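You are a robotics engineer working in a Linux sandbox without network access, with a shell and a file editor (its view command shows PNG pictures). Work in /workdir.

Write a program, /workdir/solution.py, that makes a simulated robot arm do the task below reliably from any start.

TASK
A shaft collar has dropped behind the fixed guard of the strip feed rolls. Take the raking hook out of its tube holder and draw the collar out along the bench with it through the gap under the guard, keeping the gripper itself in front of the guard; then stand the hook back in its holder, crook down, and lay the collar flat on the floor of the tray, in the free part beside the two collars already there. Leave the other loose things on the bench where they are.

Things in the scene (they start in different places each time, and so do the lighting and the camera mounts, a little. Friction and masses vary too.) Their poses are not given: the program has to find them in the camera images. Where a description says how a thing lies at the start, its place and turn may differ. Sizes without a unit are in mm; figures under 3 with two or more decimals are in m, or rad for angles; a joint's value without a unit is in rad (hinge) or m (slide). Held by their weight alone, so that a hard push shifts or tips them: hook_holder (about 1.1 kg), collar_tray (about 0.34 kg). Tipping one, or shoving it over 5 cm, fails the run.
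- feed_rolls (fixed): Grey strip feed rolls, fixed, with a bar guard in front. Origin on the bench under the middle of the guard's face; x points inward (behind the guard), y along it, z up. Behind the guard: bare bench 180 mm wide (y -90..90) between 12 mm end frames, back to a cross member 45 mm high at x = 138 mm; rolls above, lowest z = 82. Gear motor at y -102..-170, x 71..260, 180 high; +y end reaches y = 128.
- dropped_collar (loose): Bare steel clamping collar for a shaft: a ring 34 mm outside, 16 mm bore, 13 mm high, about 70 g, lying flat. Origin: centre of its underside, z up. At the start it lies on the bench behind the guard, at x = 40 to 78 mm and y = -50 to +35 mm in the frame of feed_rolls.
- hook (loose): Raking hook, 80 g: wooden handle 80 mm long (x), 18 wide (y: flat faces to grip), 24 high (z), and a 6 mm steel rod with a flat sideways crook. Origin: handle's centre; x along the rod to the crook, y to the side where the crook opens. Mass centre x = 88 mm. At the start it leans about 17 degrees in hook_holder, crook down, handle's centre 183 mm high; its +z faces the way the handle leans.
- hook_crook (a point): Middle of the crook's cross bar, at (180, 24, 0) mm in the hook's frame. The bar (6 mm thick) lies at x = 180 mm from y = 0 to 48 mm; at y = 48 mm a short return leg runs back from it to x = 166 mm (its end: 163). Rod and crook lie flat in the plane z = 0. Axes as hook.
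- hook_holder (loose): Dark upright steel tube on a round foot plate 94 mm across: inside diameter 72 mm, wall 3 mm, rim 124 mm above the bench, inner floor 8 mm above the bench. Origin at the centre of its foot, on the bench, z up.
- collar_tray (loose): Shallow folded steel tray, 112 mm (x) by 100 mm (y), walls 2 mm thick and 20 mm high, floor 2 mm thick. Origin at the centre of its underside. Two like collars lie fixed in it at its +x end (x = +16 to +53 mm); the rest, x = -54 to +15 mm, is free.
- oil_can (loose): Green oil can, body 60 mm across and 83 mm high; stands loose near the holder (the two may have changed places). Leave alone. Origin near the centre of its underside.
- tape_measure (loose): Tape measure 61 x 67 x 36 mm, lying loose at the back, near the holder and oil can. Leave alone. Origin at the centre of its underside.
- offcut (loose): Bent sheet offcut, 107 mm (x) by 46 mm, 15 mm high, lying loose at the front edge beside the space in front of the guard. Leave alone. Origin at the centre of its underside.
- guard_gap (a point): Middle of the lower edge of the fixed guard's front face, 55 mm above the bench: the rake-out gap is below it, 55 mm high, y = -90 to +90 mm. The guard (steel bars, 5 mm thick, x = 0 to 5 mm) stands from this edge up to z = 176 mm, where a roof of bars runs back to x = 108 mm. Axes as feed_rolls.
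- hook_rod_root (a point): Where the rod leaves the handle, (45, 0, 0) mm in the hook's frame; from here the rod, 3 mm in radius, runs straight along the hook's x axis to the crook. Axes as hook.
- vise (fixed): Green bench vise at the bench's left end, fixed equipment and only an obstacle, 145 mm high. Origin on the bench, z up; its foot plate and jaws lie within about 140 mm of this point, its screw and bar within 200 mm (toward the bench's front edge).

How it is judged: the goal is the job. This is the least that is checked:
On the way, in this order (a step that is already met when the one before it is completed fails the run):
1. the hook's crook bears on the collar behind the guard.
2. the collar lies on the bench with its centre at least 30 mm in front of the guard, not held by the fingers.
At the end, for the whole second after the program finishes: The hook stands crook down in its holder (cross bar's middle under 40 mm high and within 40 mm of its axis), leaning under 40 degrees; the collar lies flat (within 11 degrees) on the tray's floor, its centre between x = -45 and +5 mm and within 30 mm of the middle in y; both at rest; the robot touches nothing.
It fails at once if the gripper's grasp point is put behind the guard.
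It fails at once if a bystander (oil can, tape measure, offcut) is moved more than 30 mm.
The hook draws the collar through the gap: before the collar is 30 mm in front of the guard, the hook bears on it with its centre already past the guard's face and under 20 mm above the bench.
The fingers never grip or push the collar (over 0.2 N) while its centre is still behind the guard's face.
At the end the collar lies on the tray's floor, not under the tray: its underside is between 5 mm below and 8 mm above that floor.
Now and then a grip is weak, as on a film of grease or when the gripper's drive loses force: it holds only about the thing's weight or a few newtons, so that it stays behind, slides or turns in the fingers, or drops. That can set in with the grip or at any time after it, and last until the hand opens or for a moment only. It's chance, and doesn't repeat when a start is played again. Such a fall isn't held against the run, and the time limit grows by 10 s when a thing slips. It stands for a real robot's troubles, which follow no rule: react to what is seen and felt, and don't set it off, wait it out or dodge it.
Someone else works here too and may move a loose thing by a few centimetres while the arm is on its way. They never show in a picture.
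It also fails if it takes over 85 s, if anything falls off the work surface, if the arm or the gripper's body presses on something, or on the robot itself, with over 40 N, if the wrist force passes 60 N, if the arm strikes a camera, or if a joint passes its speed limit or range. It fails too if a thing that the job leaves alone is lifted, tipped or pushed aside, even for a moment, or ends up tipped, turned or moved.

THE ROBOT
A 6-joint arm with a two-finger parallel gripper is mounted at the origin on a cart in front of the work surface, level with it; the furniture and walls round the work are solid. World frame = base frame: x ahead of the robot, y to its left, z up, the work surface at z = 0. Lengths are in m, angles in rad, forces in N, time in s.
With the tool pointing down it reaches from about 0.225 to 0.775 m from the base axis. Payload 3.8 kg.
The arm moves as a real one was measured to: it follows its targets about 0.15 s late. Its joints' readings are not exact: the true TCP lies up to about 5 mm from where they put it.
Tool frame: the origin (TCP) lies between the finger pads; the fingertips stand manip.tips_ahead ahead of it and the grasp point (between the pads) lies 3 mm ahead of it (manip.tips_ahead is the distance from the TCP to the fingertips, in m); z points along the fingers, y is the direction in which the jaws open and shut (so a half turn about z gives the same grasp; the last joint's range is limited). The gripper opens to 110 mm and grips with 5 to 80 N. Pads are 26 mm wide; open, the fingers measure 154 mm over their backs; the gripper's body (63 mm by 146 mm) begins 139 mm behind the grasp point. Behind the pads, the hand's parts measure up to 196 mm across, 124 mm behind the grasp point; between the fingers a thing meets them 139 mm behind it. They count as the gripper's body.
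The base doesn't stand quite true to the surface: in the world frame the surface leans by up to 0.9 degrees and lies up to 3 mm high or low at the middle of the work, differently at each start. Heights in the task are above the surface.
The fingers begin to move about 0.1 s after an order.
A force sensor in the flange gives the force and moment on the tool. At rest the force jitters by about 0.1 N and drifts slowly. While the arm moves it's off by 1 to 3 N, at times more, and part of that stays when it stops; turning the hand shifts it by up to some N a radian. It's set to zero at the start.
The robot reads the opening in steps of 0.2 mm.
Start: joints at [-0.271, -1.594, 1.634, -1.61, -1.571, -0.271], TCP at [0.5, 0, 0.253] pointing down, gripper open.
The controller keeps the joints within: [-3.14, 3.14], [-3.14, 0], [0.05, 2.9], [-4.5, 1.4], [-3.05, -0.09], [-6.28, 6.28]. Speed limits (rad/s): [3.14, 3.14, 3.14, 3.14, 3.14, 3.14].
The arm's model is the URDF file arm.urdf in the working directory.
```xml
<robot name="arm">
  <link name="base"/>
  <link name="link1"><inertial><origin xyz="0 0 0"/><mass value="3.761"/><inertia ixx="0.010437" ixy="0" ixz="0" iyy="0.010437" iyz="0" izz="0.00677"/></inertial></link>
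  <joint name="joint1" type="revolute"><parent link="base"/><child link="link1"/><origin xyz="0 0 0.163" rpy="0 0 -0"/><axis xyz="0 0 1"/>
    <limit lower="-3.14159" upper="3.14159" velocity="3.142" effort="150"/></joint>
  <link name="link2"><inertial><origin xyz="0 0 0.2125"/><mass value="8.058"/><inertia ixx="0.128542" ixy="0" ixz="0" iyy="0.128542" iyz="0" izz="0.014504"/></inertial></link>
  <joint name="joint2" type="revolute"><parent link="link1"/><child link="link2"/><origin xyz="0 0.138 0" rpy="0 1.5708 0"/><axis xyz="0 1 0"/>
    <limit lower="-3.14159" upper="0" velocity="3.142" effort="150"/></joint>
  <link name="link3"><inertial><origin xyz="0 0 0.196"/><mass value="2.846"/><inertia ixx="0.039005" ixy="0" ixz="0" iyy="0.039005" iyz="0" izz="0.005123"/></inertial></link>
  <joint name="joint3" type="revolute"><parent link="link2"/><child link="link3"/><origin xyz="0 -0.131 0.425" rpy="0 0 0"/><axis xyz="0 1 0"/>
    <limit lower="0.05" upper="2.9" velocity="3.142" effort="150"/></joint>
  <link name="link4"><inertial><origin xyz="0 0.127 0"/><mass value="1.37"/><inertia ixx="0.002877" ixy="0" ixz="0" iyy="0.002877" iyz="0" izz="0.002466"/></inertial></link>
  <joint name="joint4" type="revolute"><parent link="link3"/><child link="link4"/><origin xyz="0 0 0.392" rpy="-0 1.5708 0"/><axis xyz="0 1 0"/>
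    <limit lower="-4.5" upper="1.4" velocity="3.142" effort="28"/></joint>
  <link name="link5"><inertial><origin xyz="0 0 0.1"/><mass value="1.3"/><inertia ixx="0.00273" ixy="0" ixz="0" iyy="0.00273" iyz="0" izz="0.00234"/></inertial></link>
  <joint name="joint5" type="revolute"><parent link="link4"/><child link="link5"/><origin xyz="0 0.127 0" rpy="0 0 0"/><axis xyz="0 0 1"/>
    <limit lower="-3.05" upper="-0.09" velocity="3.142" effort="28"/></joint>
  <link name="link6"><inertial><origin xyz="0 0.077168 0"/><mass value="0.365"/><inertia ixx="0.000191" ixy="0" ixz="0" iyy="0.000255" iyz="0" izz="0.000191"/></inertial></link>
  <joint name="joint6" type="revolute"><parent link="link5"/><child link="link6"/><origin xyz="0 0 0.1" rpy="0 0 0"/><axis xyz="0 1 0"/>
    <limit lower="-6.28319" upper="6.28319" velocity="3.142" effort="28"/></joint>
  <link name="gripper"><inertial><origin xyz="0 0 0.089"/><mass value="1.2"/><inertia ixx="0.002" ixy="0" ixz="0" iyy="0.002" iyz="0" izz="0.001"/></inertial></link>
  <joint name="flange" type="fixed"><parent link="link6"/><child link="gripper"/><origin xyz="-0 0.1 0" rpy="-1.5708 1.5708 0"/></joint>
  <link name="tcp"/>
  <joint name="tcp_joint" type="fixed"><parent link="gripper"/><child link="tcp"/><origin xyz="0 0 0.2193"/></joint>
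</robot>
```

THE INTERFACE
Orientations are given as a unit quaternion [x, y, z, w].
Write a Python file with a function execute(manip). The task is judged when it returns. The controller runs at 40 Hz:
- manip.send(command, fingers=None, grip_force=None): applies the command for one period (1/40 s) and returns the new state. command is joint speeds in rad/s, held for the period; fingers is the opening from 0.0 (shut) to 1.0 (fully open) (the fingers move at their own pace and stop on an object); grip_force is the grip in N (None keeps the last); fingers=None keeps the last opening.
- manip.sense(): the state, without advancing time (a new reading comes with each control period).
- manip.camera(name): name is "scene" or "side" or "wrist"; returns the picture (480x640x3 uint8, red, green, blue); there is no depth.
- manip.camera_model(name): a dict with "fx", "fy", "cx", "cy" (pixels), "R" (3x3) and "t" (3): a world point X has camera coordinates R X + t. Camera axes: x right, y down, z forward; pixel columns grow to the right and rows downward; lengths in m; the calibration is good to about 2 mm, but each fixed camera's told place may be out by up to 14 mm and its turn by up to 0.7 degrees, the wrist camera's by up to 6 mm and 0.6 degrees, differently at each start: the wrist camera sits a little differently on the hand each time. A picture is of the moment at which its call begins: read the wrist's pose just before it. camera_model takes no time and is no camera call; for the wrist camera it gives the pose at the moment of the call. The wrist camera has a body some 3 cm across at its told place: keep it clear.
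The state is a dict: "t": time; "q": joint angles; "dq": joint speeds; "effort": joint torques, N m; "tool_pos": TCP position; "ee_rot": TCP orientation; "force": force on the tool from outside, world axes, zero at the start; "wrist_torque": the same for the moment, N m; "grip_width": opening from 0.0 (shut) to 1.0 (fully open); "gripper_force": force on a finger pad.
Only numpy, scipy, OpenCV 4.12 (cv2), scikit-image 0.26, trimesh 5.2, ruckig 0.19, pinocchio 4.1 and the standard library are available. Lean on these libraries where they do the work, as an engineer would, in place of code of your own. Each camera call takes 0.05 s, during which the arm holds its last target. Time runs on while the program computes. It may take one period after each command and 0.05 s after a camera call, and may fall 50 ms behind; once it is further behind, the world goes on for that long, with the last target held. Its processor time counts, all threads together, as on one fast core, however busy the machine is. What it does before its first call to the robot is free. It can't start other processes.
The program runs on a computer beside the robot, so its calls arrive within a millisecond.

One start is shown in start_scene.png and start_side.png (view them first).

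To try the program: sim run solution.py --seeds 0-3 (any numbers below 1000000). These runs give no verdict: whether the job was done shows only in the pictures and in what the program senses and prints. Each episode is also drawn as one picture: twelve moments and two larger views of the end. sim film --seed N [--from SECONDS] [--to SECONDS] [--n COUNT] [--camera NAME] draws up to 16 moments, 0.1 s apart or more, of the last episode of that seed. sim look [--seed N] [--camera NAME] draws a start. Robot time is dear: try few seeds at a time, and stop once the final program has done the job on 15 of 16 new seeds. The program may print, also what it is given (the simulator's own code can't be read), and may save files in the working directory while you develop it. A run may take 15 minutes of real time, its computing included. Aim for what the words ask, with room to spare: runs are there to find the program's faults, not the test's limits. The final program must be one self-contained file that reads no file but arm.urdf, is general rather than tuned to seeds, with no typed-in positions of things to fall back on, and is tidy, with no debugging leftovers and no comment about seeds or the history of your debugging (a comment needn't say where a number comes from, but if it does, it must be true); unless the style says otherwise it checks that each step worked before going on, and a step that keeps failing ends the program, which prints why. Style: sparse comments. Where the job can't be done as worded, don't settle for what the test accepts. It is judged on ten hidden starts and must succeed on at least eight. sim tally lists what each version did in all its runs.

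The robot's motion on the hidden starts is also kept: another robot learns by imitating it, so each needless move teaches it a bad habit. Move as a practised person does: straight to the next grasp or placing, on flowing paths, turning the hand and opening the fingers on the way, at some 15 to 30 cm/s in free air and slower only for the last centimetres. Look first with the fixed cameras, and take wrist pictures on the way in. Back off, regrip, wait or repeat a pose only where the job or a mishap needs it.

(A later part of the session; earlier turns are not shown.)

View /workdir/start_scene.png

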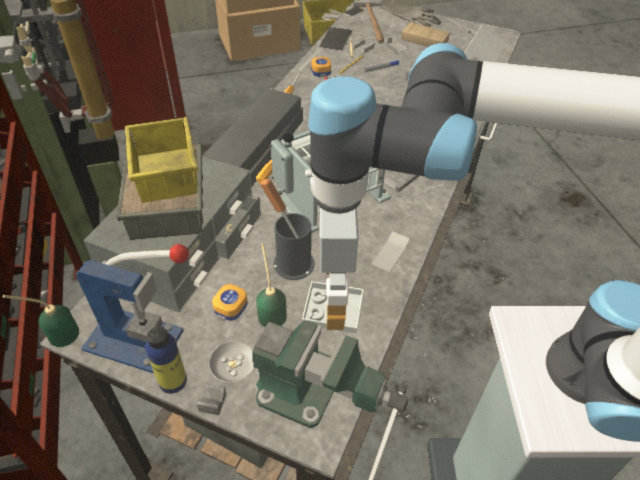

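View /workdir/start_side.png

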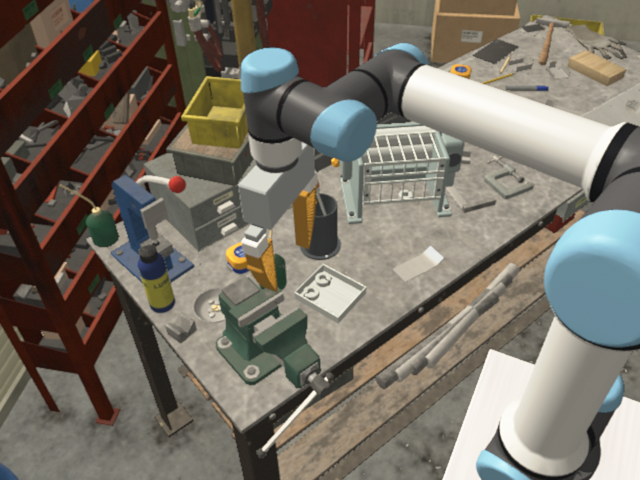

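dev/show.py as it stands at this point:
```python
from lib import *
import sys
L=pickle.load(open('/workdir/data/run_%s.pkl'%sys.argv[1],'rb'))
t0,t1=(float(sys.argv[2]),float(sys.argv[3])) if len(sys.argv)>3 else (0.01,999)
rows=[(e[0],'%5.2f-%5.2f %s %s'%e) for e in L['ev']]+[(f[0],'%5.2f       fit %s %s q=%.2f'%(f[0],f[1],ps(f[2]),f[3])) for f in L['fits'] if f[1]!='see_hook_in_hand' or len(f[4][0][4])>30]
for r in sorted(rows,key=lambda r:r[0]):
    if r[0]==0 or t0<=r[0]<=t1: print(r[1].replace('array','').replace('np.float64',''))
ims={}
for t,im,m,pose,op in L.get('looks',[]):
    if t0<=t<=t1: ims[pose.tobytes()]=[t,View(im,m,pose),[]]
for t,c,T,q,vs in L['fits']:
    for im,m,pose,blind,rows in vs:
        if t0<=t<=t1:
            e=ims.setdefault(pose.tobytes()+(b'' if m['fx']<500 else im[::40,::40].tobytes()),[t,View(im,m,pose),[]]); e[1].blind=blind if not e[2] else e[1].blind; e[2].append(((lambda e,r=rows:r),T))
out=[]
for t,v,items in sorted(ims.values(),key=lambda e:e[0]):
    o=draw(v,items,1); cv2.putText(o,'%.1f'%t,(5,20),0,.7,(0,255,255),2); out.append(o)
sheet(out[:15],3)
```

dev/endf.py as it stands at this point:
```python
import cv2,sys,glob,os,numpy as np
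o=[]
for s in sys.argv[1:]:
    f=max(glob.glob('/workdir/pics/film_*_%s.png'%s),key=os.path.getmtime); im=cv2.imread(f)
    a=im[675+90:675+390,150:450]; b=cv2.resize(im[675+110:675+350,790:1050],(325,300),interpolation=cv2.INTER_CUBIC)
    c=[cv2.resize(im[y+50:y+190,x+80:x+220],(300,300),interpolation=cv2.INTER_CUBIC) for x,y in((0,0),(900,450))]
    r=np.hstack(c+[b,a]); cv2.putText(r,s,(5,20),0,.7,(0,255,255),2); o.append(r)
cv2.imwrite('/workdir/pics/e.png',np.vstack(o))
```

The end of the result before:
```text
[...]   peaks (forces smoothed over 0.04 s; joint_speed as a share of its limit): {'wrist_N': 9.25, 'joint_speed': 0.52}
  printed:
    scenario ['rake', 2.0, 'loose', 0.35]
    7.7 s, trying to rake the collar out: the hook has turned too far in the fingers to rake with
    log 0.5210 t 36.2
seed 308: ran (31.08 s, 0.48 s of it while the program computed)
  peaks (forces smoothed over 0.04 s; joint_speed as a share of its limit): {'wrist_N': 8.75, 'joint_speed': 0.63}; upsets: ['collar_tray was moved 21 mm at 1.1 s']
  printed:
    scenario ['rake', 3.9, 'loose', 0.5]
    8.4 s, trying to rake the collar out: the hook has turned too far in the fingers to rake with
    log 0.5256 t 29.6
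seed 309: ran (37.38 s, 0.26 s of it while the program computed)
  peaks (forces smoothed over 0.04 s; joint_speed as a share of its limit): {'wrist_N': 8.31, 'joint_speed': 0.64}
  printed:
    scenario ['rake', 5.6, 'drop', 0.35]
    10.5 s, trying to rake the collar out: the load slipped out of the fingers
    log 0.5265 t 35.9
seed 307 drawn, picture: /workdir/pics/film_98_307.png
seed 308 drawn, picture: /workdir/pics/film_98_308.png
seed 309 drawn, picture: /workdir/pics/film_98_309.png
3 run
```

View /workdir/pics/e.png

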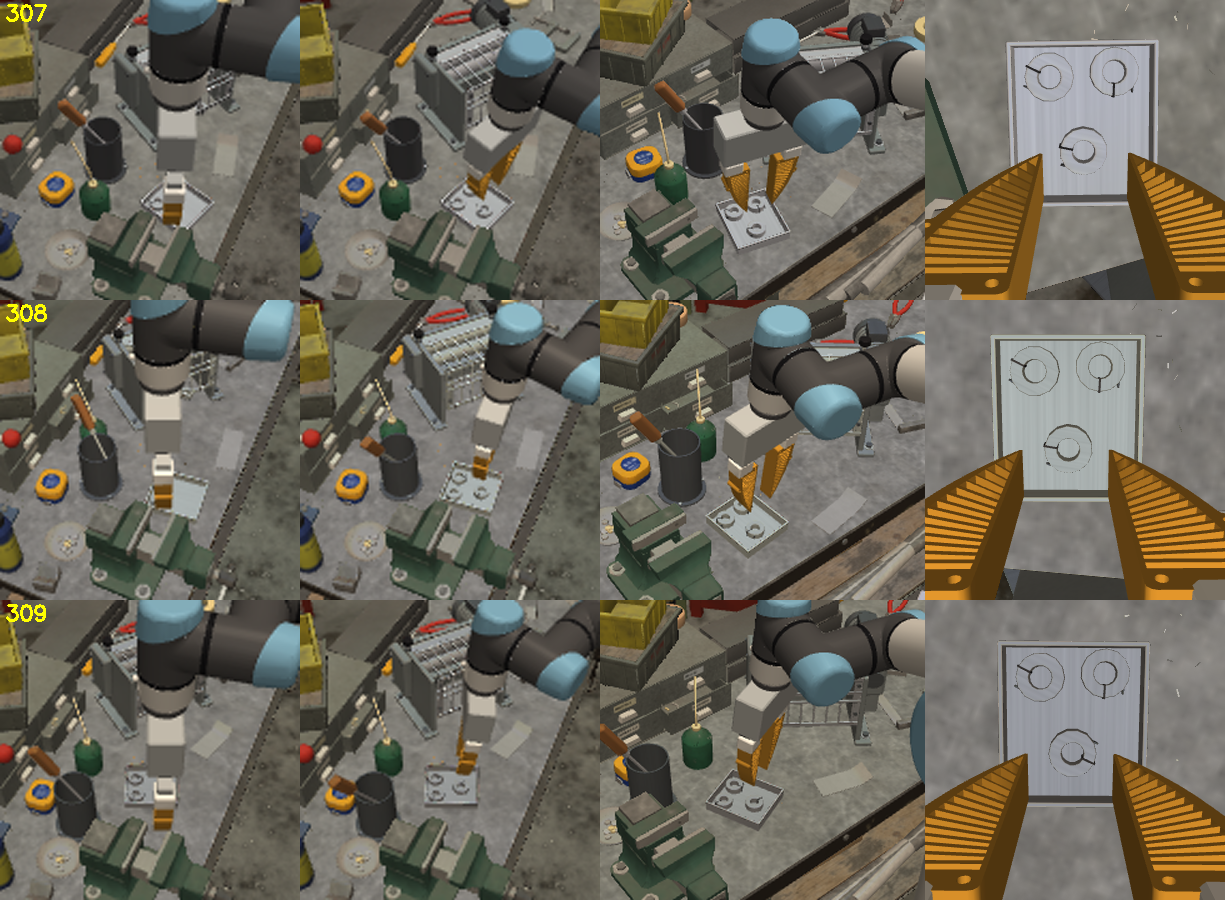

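```bash
cd /workdir/dev && python show.py 0.5210 4 26 | grep -E "see_hook_in_hand \(\(|standing|take_hook|stow_hook|rake"; echo; python show.py 0.5256 6 18 | grep -E "see_hook_in_hand \(\(|standing|take_hook|stow_hook|rake|measure"; cd ..; sim tally | tail -12;  python - <<'E'
import ast,re
s=open('solution.py').read()
t=ast.parse(s)
names=set()
for n in ast.walk(t):
    if isinstance(n,(ast.FunctionDef,ast.ClassDef)): names.add(n.name)
    if isinstance(n,ast.Name) and isinstance(n.ctx,ast.Store): names.add(n.id)
print([n for n in names if len(re.findall(r'\b'+n+r'\b',s))<2])
E
```

```text
 0.00       fit find_standing_hook ( 678 -207 173.1 -158) q=0.95
 4.74- 4.77 plan_rake ((-0.06, (0.06000000000000002), 0), (-0.2617993877991494))
 4.74- 7.67 rake EXC Mishap('the hook has turned too far in the fingers to rake with')
 5.84- 6.02 see_hook_in_hand (([-0.8,  0.1, -0.3]), (39.1), ([-114.3,  -24.2,  139.3]))
 6.74- 6.82 see_hook_in_hand (([-0.8, -0.1, -0.6]), (39.2), ([-114.7,  -24.4,  138.8]))
 7.59- 7.67 see_hook_in_hand (([-3.2, -0.1, -3.8]), (25.0), ([-79.3, -24.4, 159.3]))
 9.32- 9.32 see_hook_in_hand (([-3.3, -0.2, -3.9]), (24.8), ([-79. , -24.3, 159.4]))
 9.44-14.92 stow_hook None
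10.29-10.37 see_hook_in_hand (([-3.1, -0.2, -3.5]), (24.9), ([-78.9, -24. , 159.8]))
11.12-11.19 see_hook_in_hand (([-3.7, -0.2, -4.5]), (24.6), ([-78.5, -24.4, 159.2]))
14.92-17.59 take_hook None
15.47       fit find_standing_hook ( 679 -197 171.5 -121) q=0.74
16.42       fit find_standing_hook ( 680 -198 172.3 -122) q=0.89
17.59-17.59 plan_rake ((-0.06, (0.06000000000000002), 0), (-0.2617993877991494))
17.59-24.59 rake None
18.69-18.79 see_hook_in_hand (([ 0.2,  0.3, -0.9]), (38.0), ([-110.8,  -22.8,  141. ]))
19.52-19.62 see_hook_in_hand (([ 0.3,  0.3, -0.9]), (38.1), ([-111.1,  -23. ,  140.6]))
20.32-20.39 see_hook_in_hand (([ 0.1,  0.3, -1.2]), (37.9), ([-110.8,  -23. ,  140.7]))
20.59-20.59 plan_rake ((-0.06, (0.06000000000000002), 0), (-0.2617993877991494))
21.07-21.07 see_hook_in_hand (([ 0.2,  0.3, -1. ]), (38.0), ([-111. ,  -23.1,  140.6]))
24.52-24.52 see_hook_in_hand (([ 0.2,  0.2, -1.1]), (38.0), ([-111.1,  -23.1,  140.4]))
24.59-29.02 stow_hook None
25.69-25.69 see_hook_in_hand (([ 0.1,  0.2, -1.2]), (37.9), ([-110.9,  -23.1,  140.6]))

 0.00       fit find_standing_hook ( 653 -206 173.1  138) q=0.88
 6.28- 6.28 see_hook_in_hand (([-0.4,  0.2, -1.4]), (38.1), ([-111.5,  -23.5,  140.3]))
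 7.56- 7.56 see_hook_in_hand (([-0.5,  0.1, -1.6]), (38.1), ([-111.7,  -23.7,  140. ]))
 7.68- 7.76 plan_rake ((-0.06, (-0.04), 0), (-0.08726646259971647))
 8.31- 8.38 see_hook_in_hand (([-2.6,  0.1, -5.2]), (23.5), ([-74.5, -24. , 159.8]))
 8.83-11.11 measure_held_hook None
11.03-11.11 see_hook_in_hand (([-1.7,  0.1, -4. ]), (29.0), ([-89.1, -24.3, 153.2]))
11.21-11.31 plan_rake ((-0.06, (-0.03), 0), (-0.17453292519943295))
11.21-16.51 rake None
11.33-11.41 see_hook_in_hand (([-1.5,  0.1, -3.6]), (29.1), ([-89.1, -24.4, 153.5]))
11.81-11.88 see_hook_in_hand (([-1.5,  0.1, -3.7]), (29.1), ([-89.2, -24.2, 153.5]))
12.38-12.46 see_hook_in_hand (([-1.3,  0.1, -3.1]), (29.4), ([-89.8, -23.9, 153.6]))
12.51-12.61 plan_rake ((-0.06, (-0.03), 0), (-0.17453292519943295))
13.13-13.23 see_hook_in_hand (([-1.4,  0. , -3.5]), (29.4), ([-89.7, -24. , 153.4]))
16.33-16.51 see_hook_in_hand (([-1.4,  0. , -3.5]), (29.3), ([-89.6, -24. , 153.4]))
16.51-22.26 stow_hook None
17.53-17.61 see_hook_in_hand (([-1.6,  0.2, -4. ]), (29.0), ([-89. , -24.3, 153.3]))
version 6, dev/rec.py: 4 runs, on seeds 1-4; peak wrist force 13 N, highest fall 1 mm, largest shift of a thing to be left alone 0 mm
version 7, dev/inj.py: 4 runs, on seeds 5-8; peak wrist force 9 N, highest fall 244 mm, largest shift of a thing to be left alone 0 mm
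version 8, dev/inj.py: 4 runs, on seeds 9-12; peak wrist force 12 N, highest fall 29 mm, largest shift of a thing to be left alone 0 mm
version 9, dev/rec.py: 4 runs, on seeds 200-203; peak wrist force 25 N, highest fall 0 mm, largest shift of a thing to be left alone 0 mm
version 10, dev/rec.py: 1 runs, on seeds 203; peak wrist force 10 N, highest fall 0 mm, largest shift of a thing to be left alone 0 mm
version 11, dev/inj.py: 3 runs, on seeds 204-206; peak wrist force 9 N, highest fall 260 mm, largest shift of a thing to be left alone 0 mm
version 12, dev/inj.py: 1 runs, on seeds 204; peak wrist force 8 N, highest fall 245 mm, largest shift of a thing to be left alone 0 mm
version 13, dev/inj.py: 1 runs, on seeds 204; peak wrist force 8 N, highest fall 222 mm, largest shift of a thing to be left alone 0 mm
version 14, solution.py: 8 runs, on seeds 300-307; peak wrist force 10 N, highest fall 1 mm, largest shift of a thing to be left alone 0 mm
version 15, dev/rec.py: 1 runs, on seeds 307; peak wrist force 3 N, highest fall 2 mm, largest shift of a thing to be left alone 0 mm
version 16, dev/inj.py: 3 runs, on seeds 307-309; peak wrist force 9 N, highest fall 30 mm, largest shift of a thing to be left alone 0 mm
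The program as it stands hasn't run.
['__call__', 'execute']
```

```bash
cd /workdir && md5sum solution.py; sim run solution.py --seeds 400-404; python dev/endf.py 400 401 402 403 404
```

View /workdir/pics/e.png

```text
214d9047521ec5f705e4dd78a4c5e8fa  solution.py
seed 400: ran (24.41 s, 0.38 s of it while the program computed)
  peaks (forces smoothed over 0.04 s; joint_speed as a share of its limit): {'wrist_N': 8.75, 'joint_speed': 0.56}
seed 401: ran (24.26 s, 0.31 s of it while the program computed)
  peaks (forces smoothed over 0.04 s; joint_speed as a share of its limit): {'wrist_N': 8.96, 'joint_speed': 0.6}; upsets: ['collar_tray was moved 19 mm at 7.7 s']
seed 402: ran (24.63 s, 0.21 s of it while the program computed)
  peaks (forces smoothed over 0.04 s; joint_speed as a share of its limit): {'wrist_N': 6.65, 'joint_speed': 0.55}; upsets: ['collar_tray was moved 20 mm at 1.1 s']
seed 403: ran (25.27 s, 0.24 s of it while the program computed)
  peaks (forces smoothed over 0.04 s; joint_speed as a share of its limit): {'wrist_N': 8.26, 'joint_speed': 0.69}; upsets: ['collar_tray was moved 28 mm at 7.4 s']
seed 404: ran (23.83 s, 0.11 s of it while the program computed)
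  peaks (forces smoothed over 0.04 s; joint_speed as a share of its limit): {'wrist_N': 7.0, 'joint_speed': 0.55}; upsets: ['collar_tray was moved 27 mm at 6.9 s']
seed 400 drawn, picture: /workdir/pics/film_103_400.png
seed 401 drawn, picture: /workdir/pics/film_103_401.png
seed 402 drawn, picture: /workdir/pics/film_103_402.png
seed 403 drawn, picture: /workdir/pics/film_103_403.png
seed 404 drawn, picture: /workdir/pics/film_103_404.png
5 run
```

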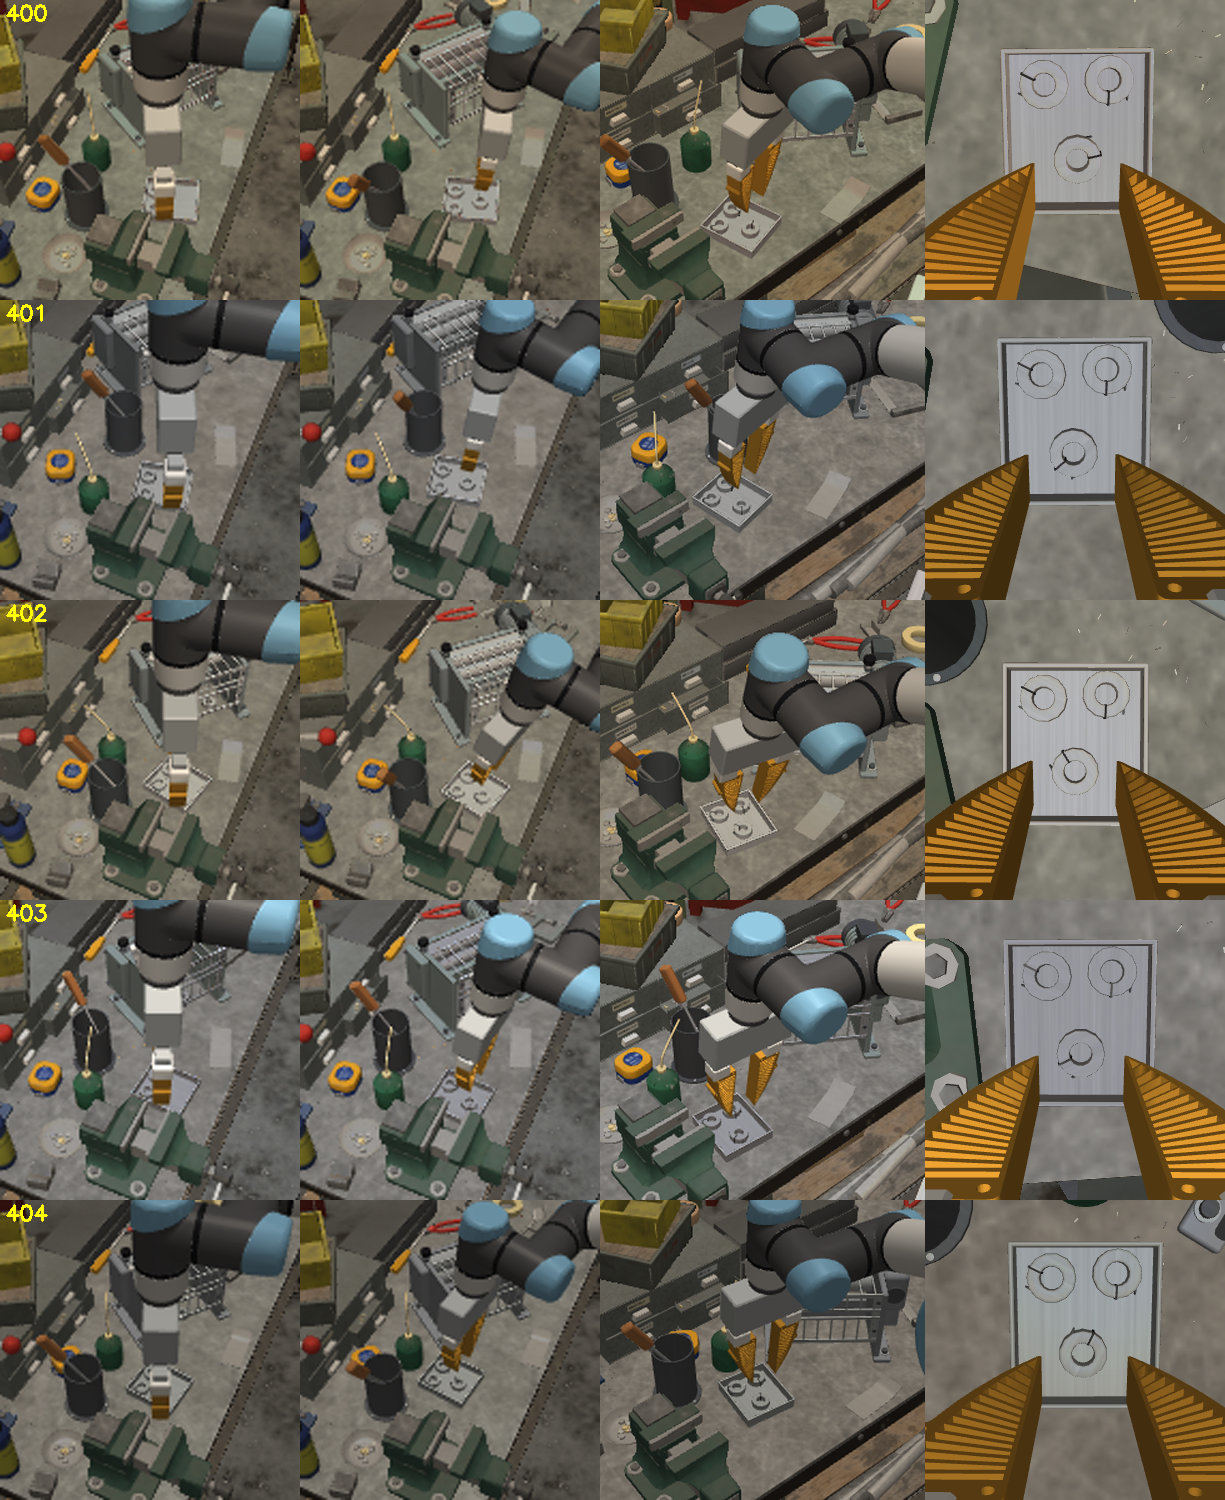

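```bash
cd /workdir && md5sum solution.py; sim tally | tail -2; sim run solution.py --seeds 405-409; python dev/endf.py 405 406 407 408 409
```

View /workdir/pics/e.png

```text
214d9047521ec5f705e4dd78a4c5e8fa  solution.py
version 16, dev/inj.py: 3 runs, on seeds 307-309; peak wrist force 9 N, highest fall 30 mm, largest shift of a thing to be left alone 0 mm
version 17, solution.py as it stands: 5 runs, on seeds 400-404; peak wrist force 9 N, highest fall 1 mm, largest shift of a thing to be left alone 0 mm
seed 405: ran (24.06 s, 0.28 s of it while the program computed)
  peaks (forces smoothed over 0.04 s; joint_speed as a share of its limit): {'wrist_N': 6.24, 'joint_speed': 0.6}
seed 406: ran (24.19 s, 0.27 s of it while the program computed)
  peaks (forces smoothed over 0.04 s; joint_speed as a share of its limit): {'wrist_N': 10.44, 'joint_speed': 0.62}
seed 407: ran (23.77 s, 0.38 s of it while the program computed)
  peaks (forces smoothed over 0.04 s; joint_speed as a share of its limit): {'wrist_N': 8.5, 'joint_speed': 0.57}
seed 408: ran (24.77 s, 0.4 s of it while the program computed)
  peaks (forces smoothed over 0.04 s; joint_speed as a share of its limit): {'wrist_N': 8.66, 'joint_speed': 0.6}; upsets: ['collar_tray was moved 26 mm at 1.3 s']
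seed 409: ran (24.51 s, 0.11 s of it while the program computed)
  peaks (forces smoothed over 0.04 s; joint_speed as a share of its limit): {'wrist_N': 9.03, 'joint_speed': 0.63}
seed 405 drawn, picture: /workdir/pics/film_108_405.png
seed 406 drawn, picture: /workdir/pics/film_108_406.png
seed 407 drawn, picture: /workdir/pics/film_108_407.png
seed 408 drawn, picture: /workdir/pics/film_108_408.png
seed 409 drawn, picture: /workdir/pics/film_108_409.png
5 run
```

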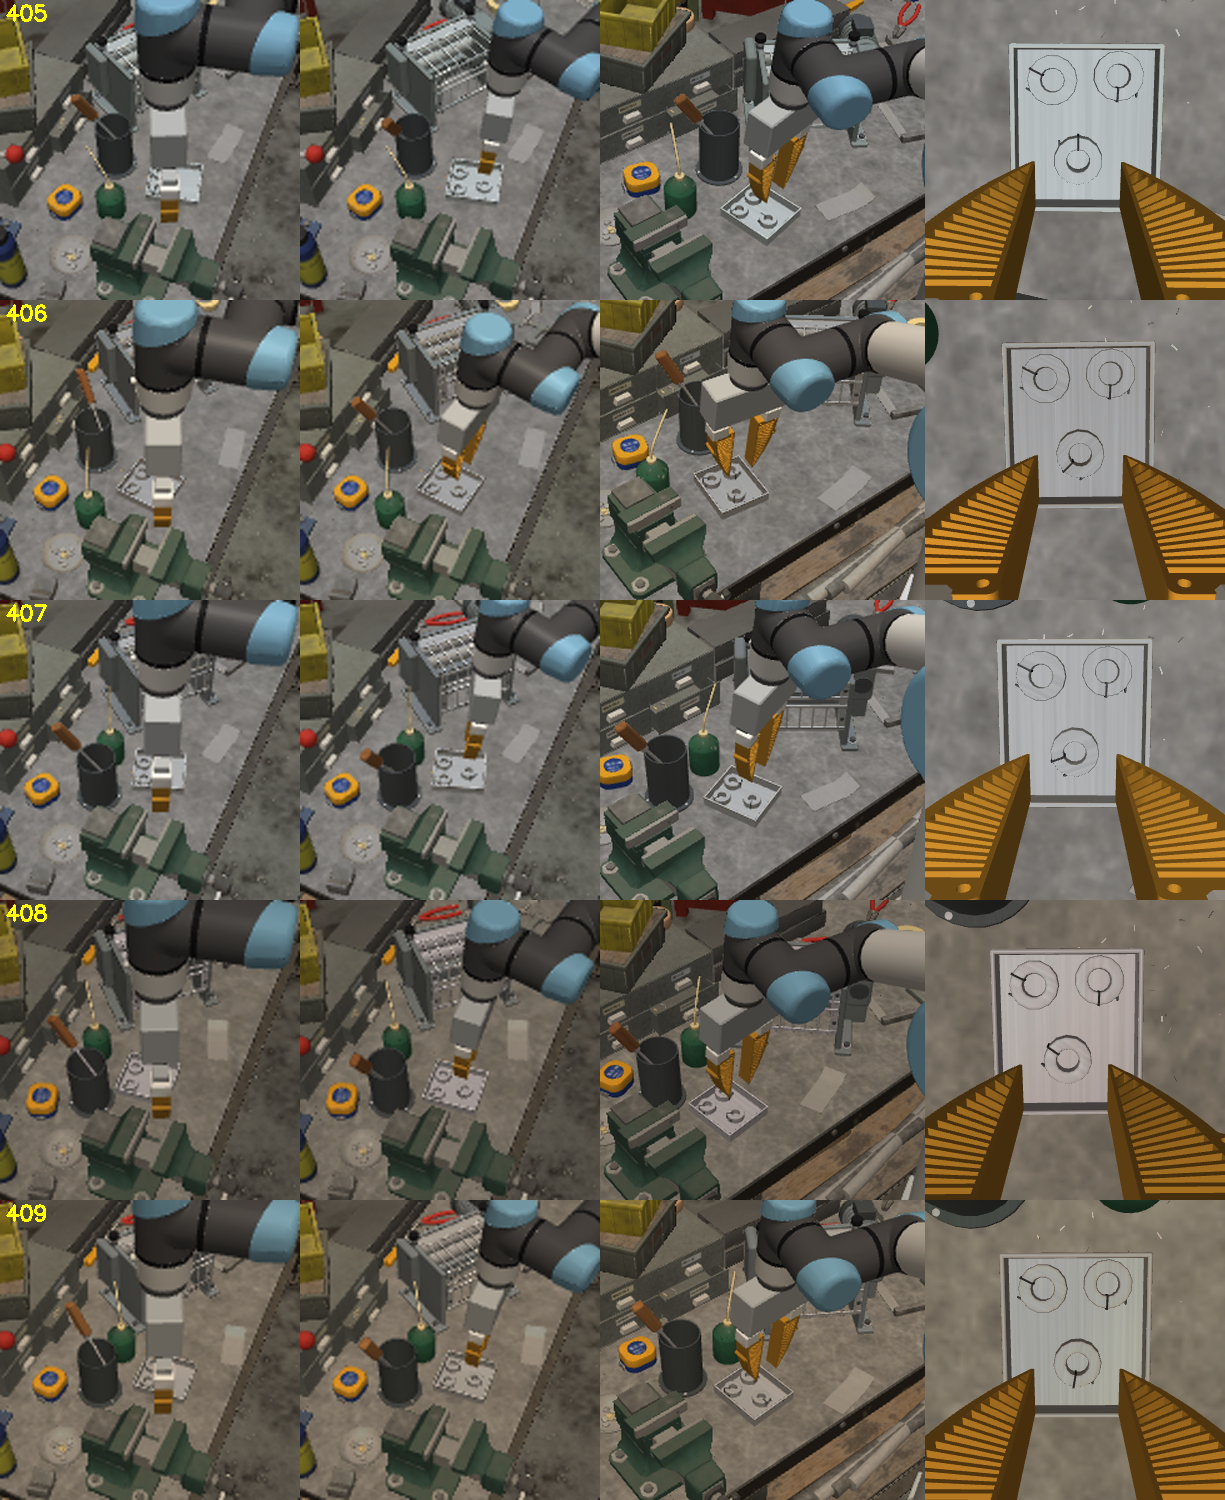

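```bash
cd /workdir && sim run solution.py --seeds 410-415; python dev/endf.py 410 411 412 413 414 415; sim tally | tail -1
```

View /workdir/pics/e.png

```text
seed 410: ran (24.77 s, 0.32 s of it while the program computed)
  peaks (forces smoothed over 0.04 s; joint_speed as a share of its limit): {'wrist_N': 8.18, 'joint_speed': 0.58}
seed 411: ran (29.51 s, 0.68 s of it while the program computed)
  peaks (forces smoothed over 0.04 s; joint_speed as a share of its limit): {'wrist_N': 7.46, 'joint_speed': 0.53}; upsets: ['collar_tray was moved 29 mm at 12.1 s']
  printed:
    5.7 s, trying to rake the collar out: the load slipped out of the fingers
seed 412: ran (24.94 s, 0.69 s of it while the program computed)
  peaks (forces smoothed over 0.04 s; joint_speed as a share of its limit): {'wrist_N': 8.08, 'joint_speed': 0.57}
seed 413: ran (25.62 s, 0.62 s of it while the program computed)
  peaks (forces smoothed over 0.04 s; joint_speed as a share of its limit): {'wrist_N': 8.27, 'joint_speed': 0.65}; upsets: ['collar_tray was moved 29 mm at 8.0 s']
seed 414: ran (23.91 s, 0.11 s of it while the program computed)
  peaks (forces smoothed over 0.04 s; joint_speed as a share of its limit): {'wrist_N': 7.65, 'joint_speed': 0.62}
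seed 415: ran (24.25 s, 0.1 s of it while the program computed)
  peaks (forces smoothed over 0.04 s; joint_speed as a share of its limit): {'wrist_N': 6.5, 'joint_speed': 0.69}
seed 410 drawn, picture: /workdir/pics/film_114_410.png
seed 411 drawn, picture: /workdir/pics/film_114_411.png
seed 412 drawn, picture: /workdir/pics/film_114_412.png
seed 413 drawn, picture: /workdir/pics/film_114_413.png
seed 414 drawn, picture: /workdir/pics/film_114_414.png
seed 415 drawn, picture: /workdir/pics/film_114_415.png
6 run
version 17, solution.py as it stands: 16 runs, on seeds 400-415; peak wrist force 10 N, highest fall 1 mm, largest shift of a thing to be left alone 0 mm
```

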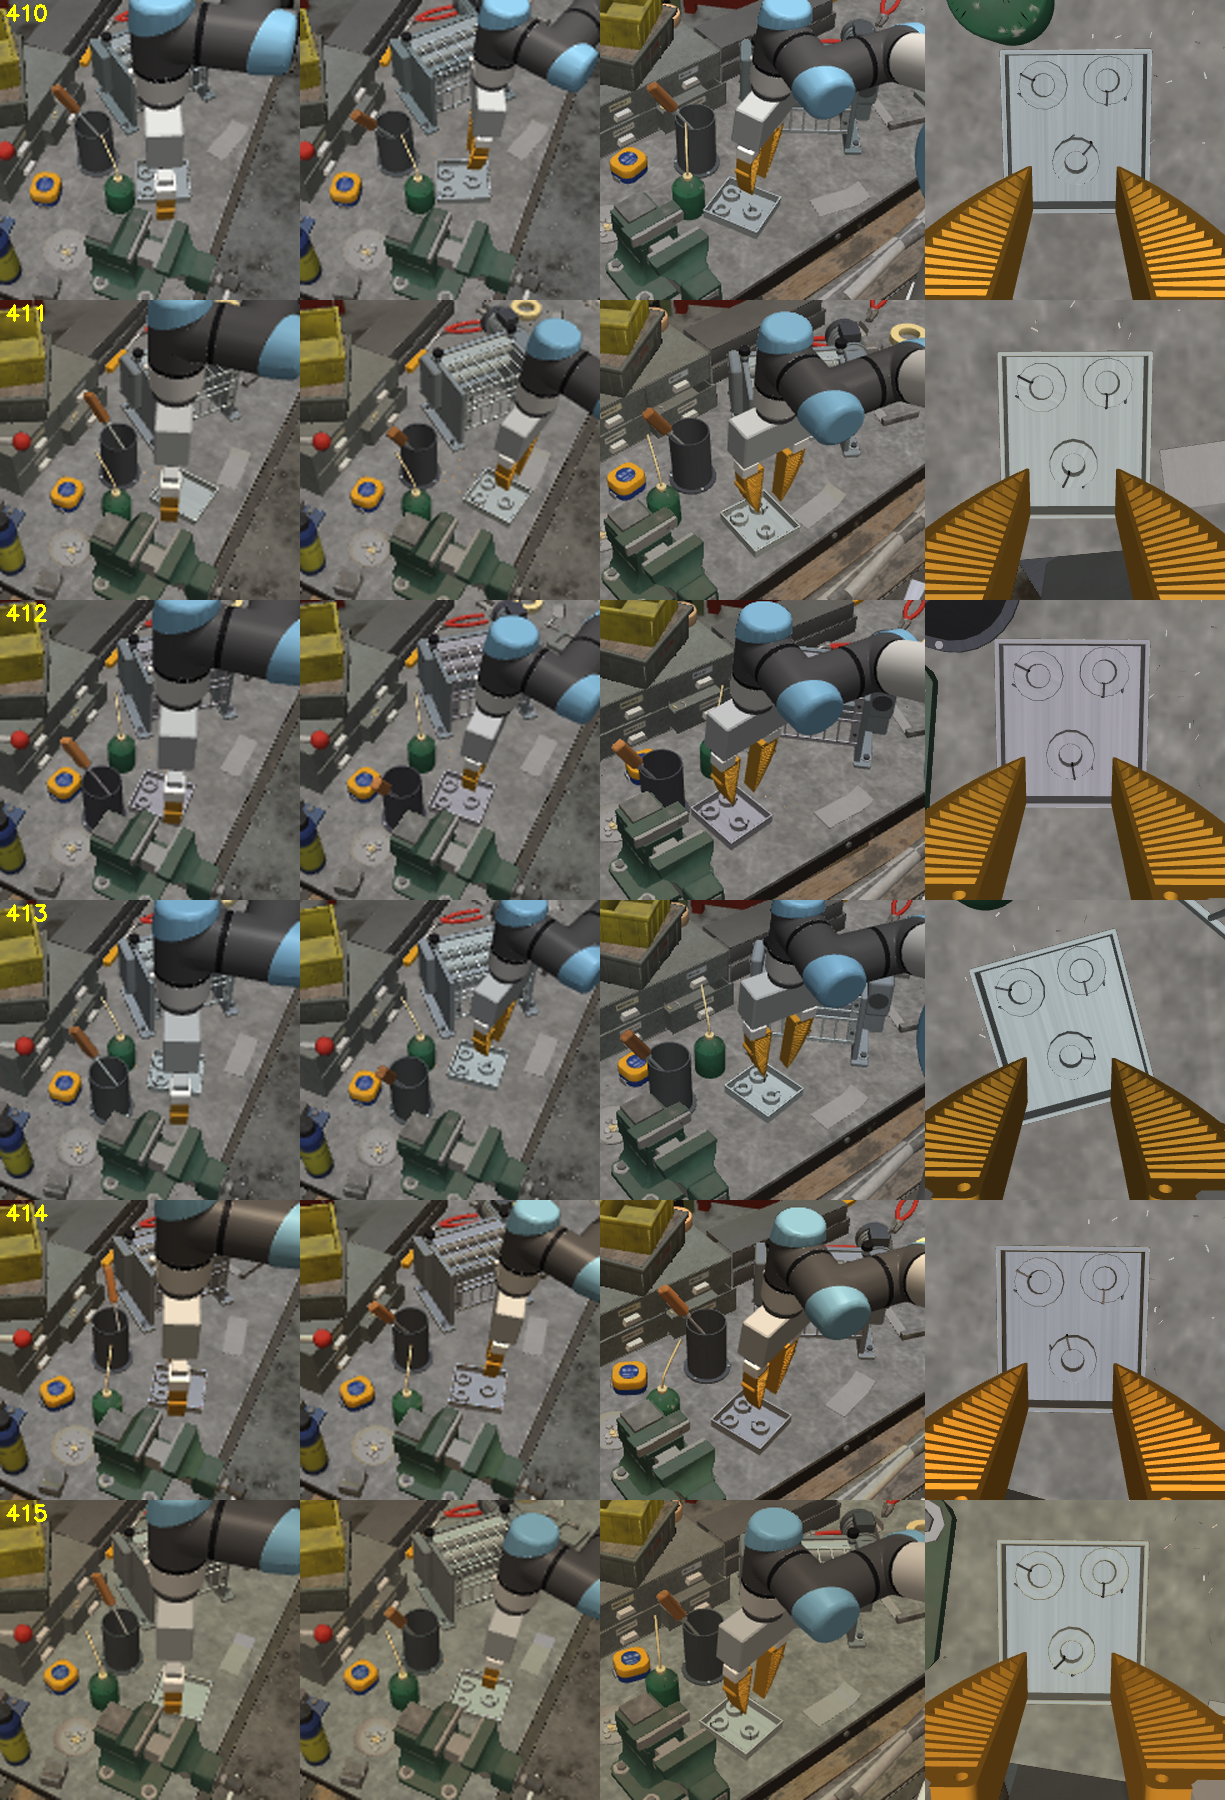

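```bash
cd /workdir && md5sum solution.py; grep -nE "^(import|from) |open\(|print\(|[Ss]eed|debug|TODO|\.urdf|PC\[" solution.py; python -m py_compile solution.py && echo ok
```

```text
214d9047521ec5f705e4dd78a4c5e8fa  solution.py
6:import time
7:from functools import cached_property
8:from itertools import product
10:import cv2
11:import numpy as np
12:import pinocchio as pin
13:from ruckig import InputParameter, Ruckig, Trajectory
14:from scipy.ndimage import maximum_filter
15:from scipy.spatial.transform import Rotation
792:        self.model = pin.buildModelFromUrdf("arm.urdf")
991:                print(f"{self.arm.state['t']:.1f} s, trying to {name}: {mishap}")
1637:        print("Stopped:", error)
ok
```

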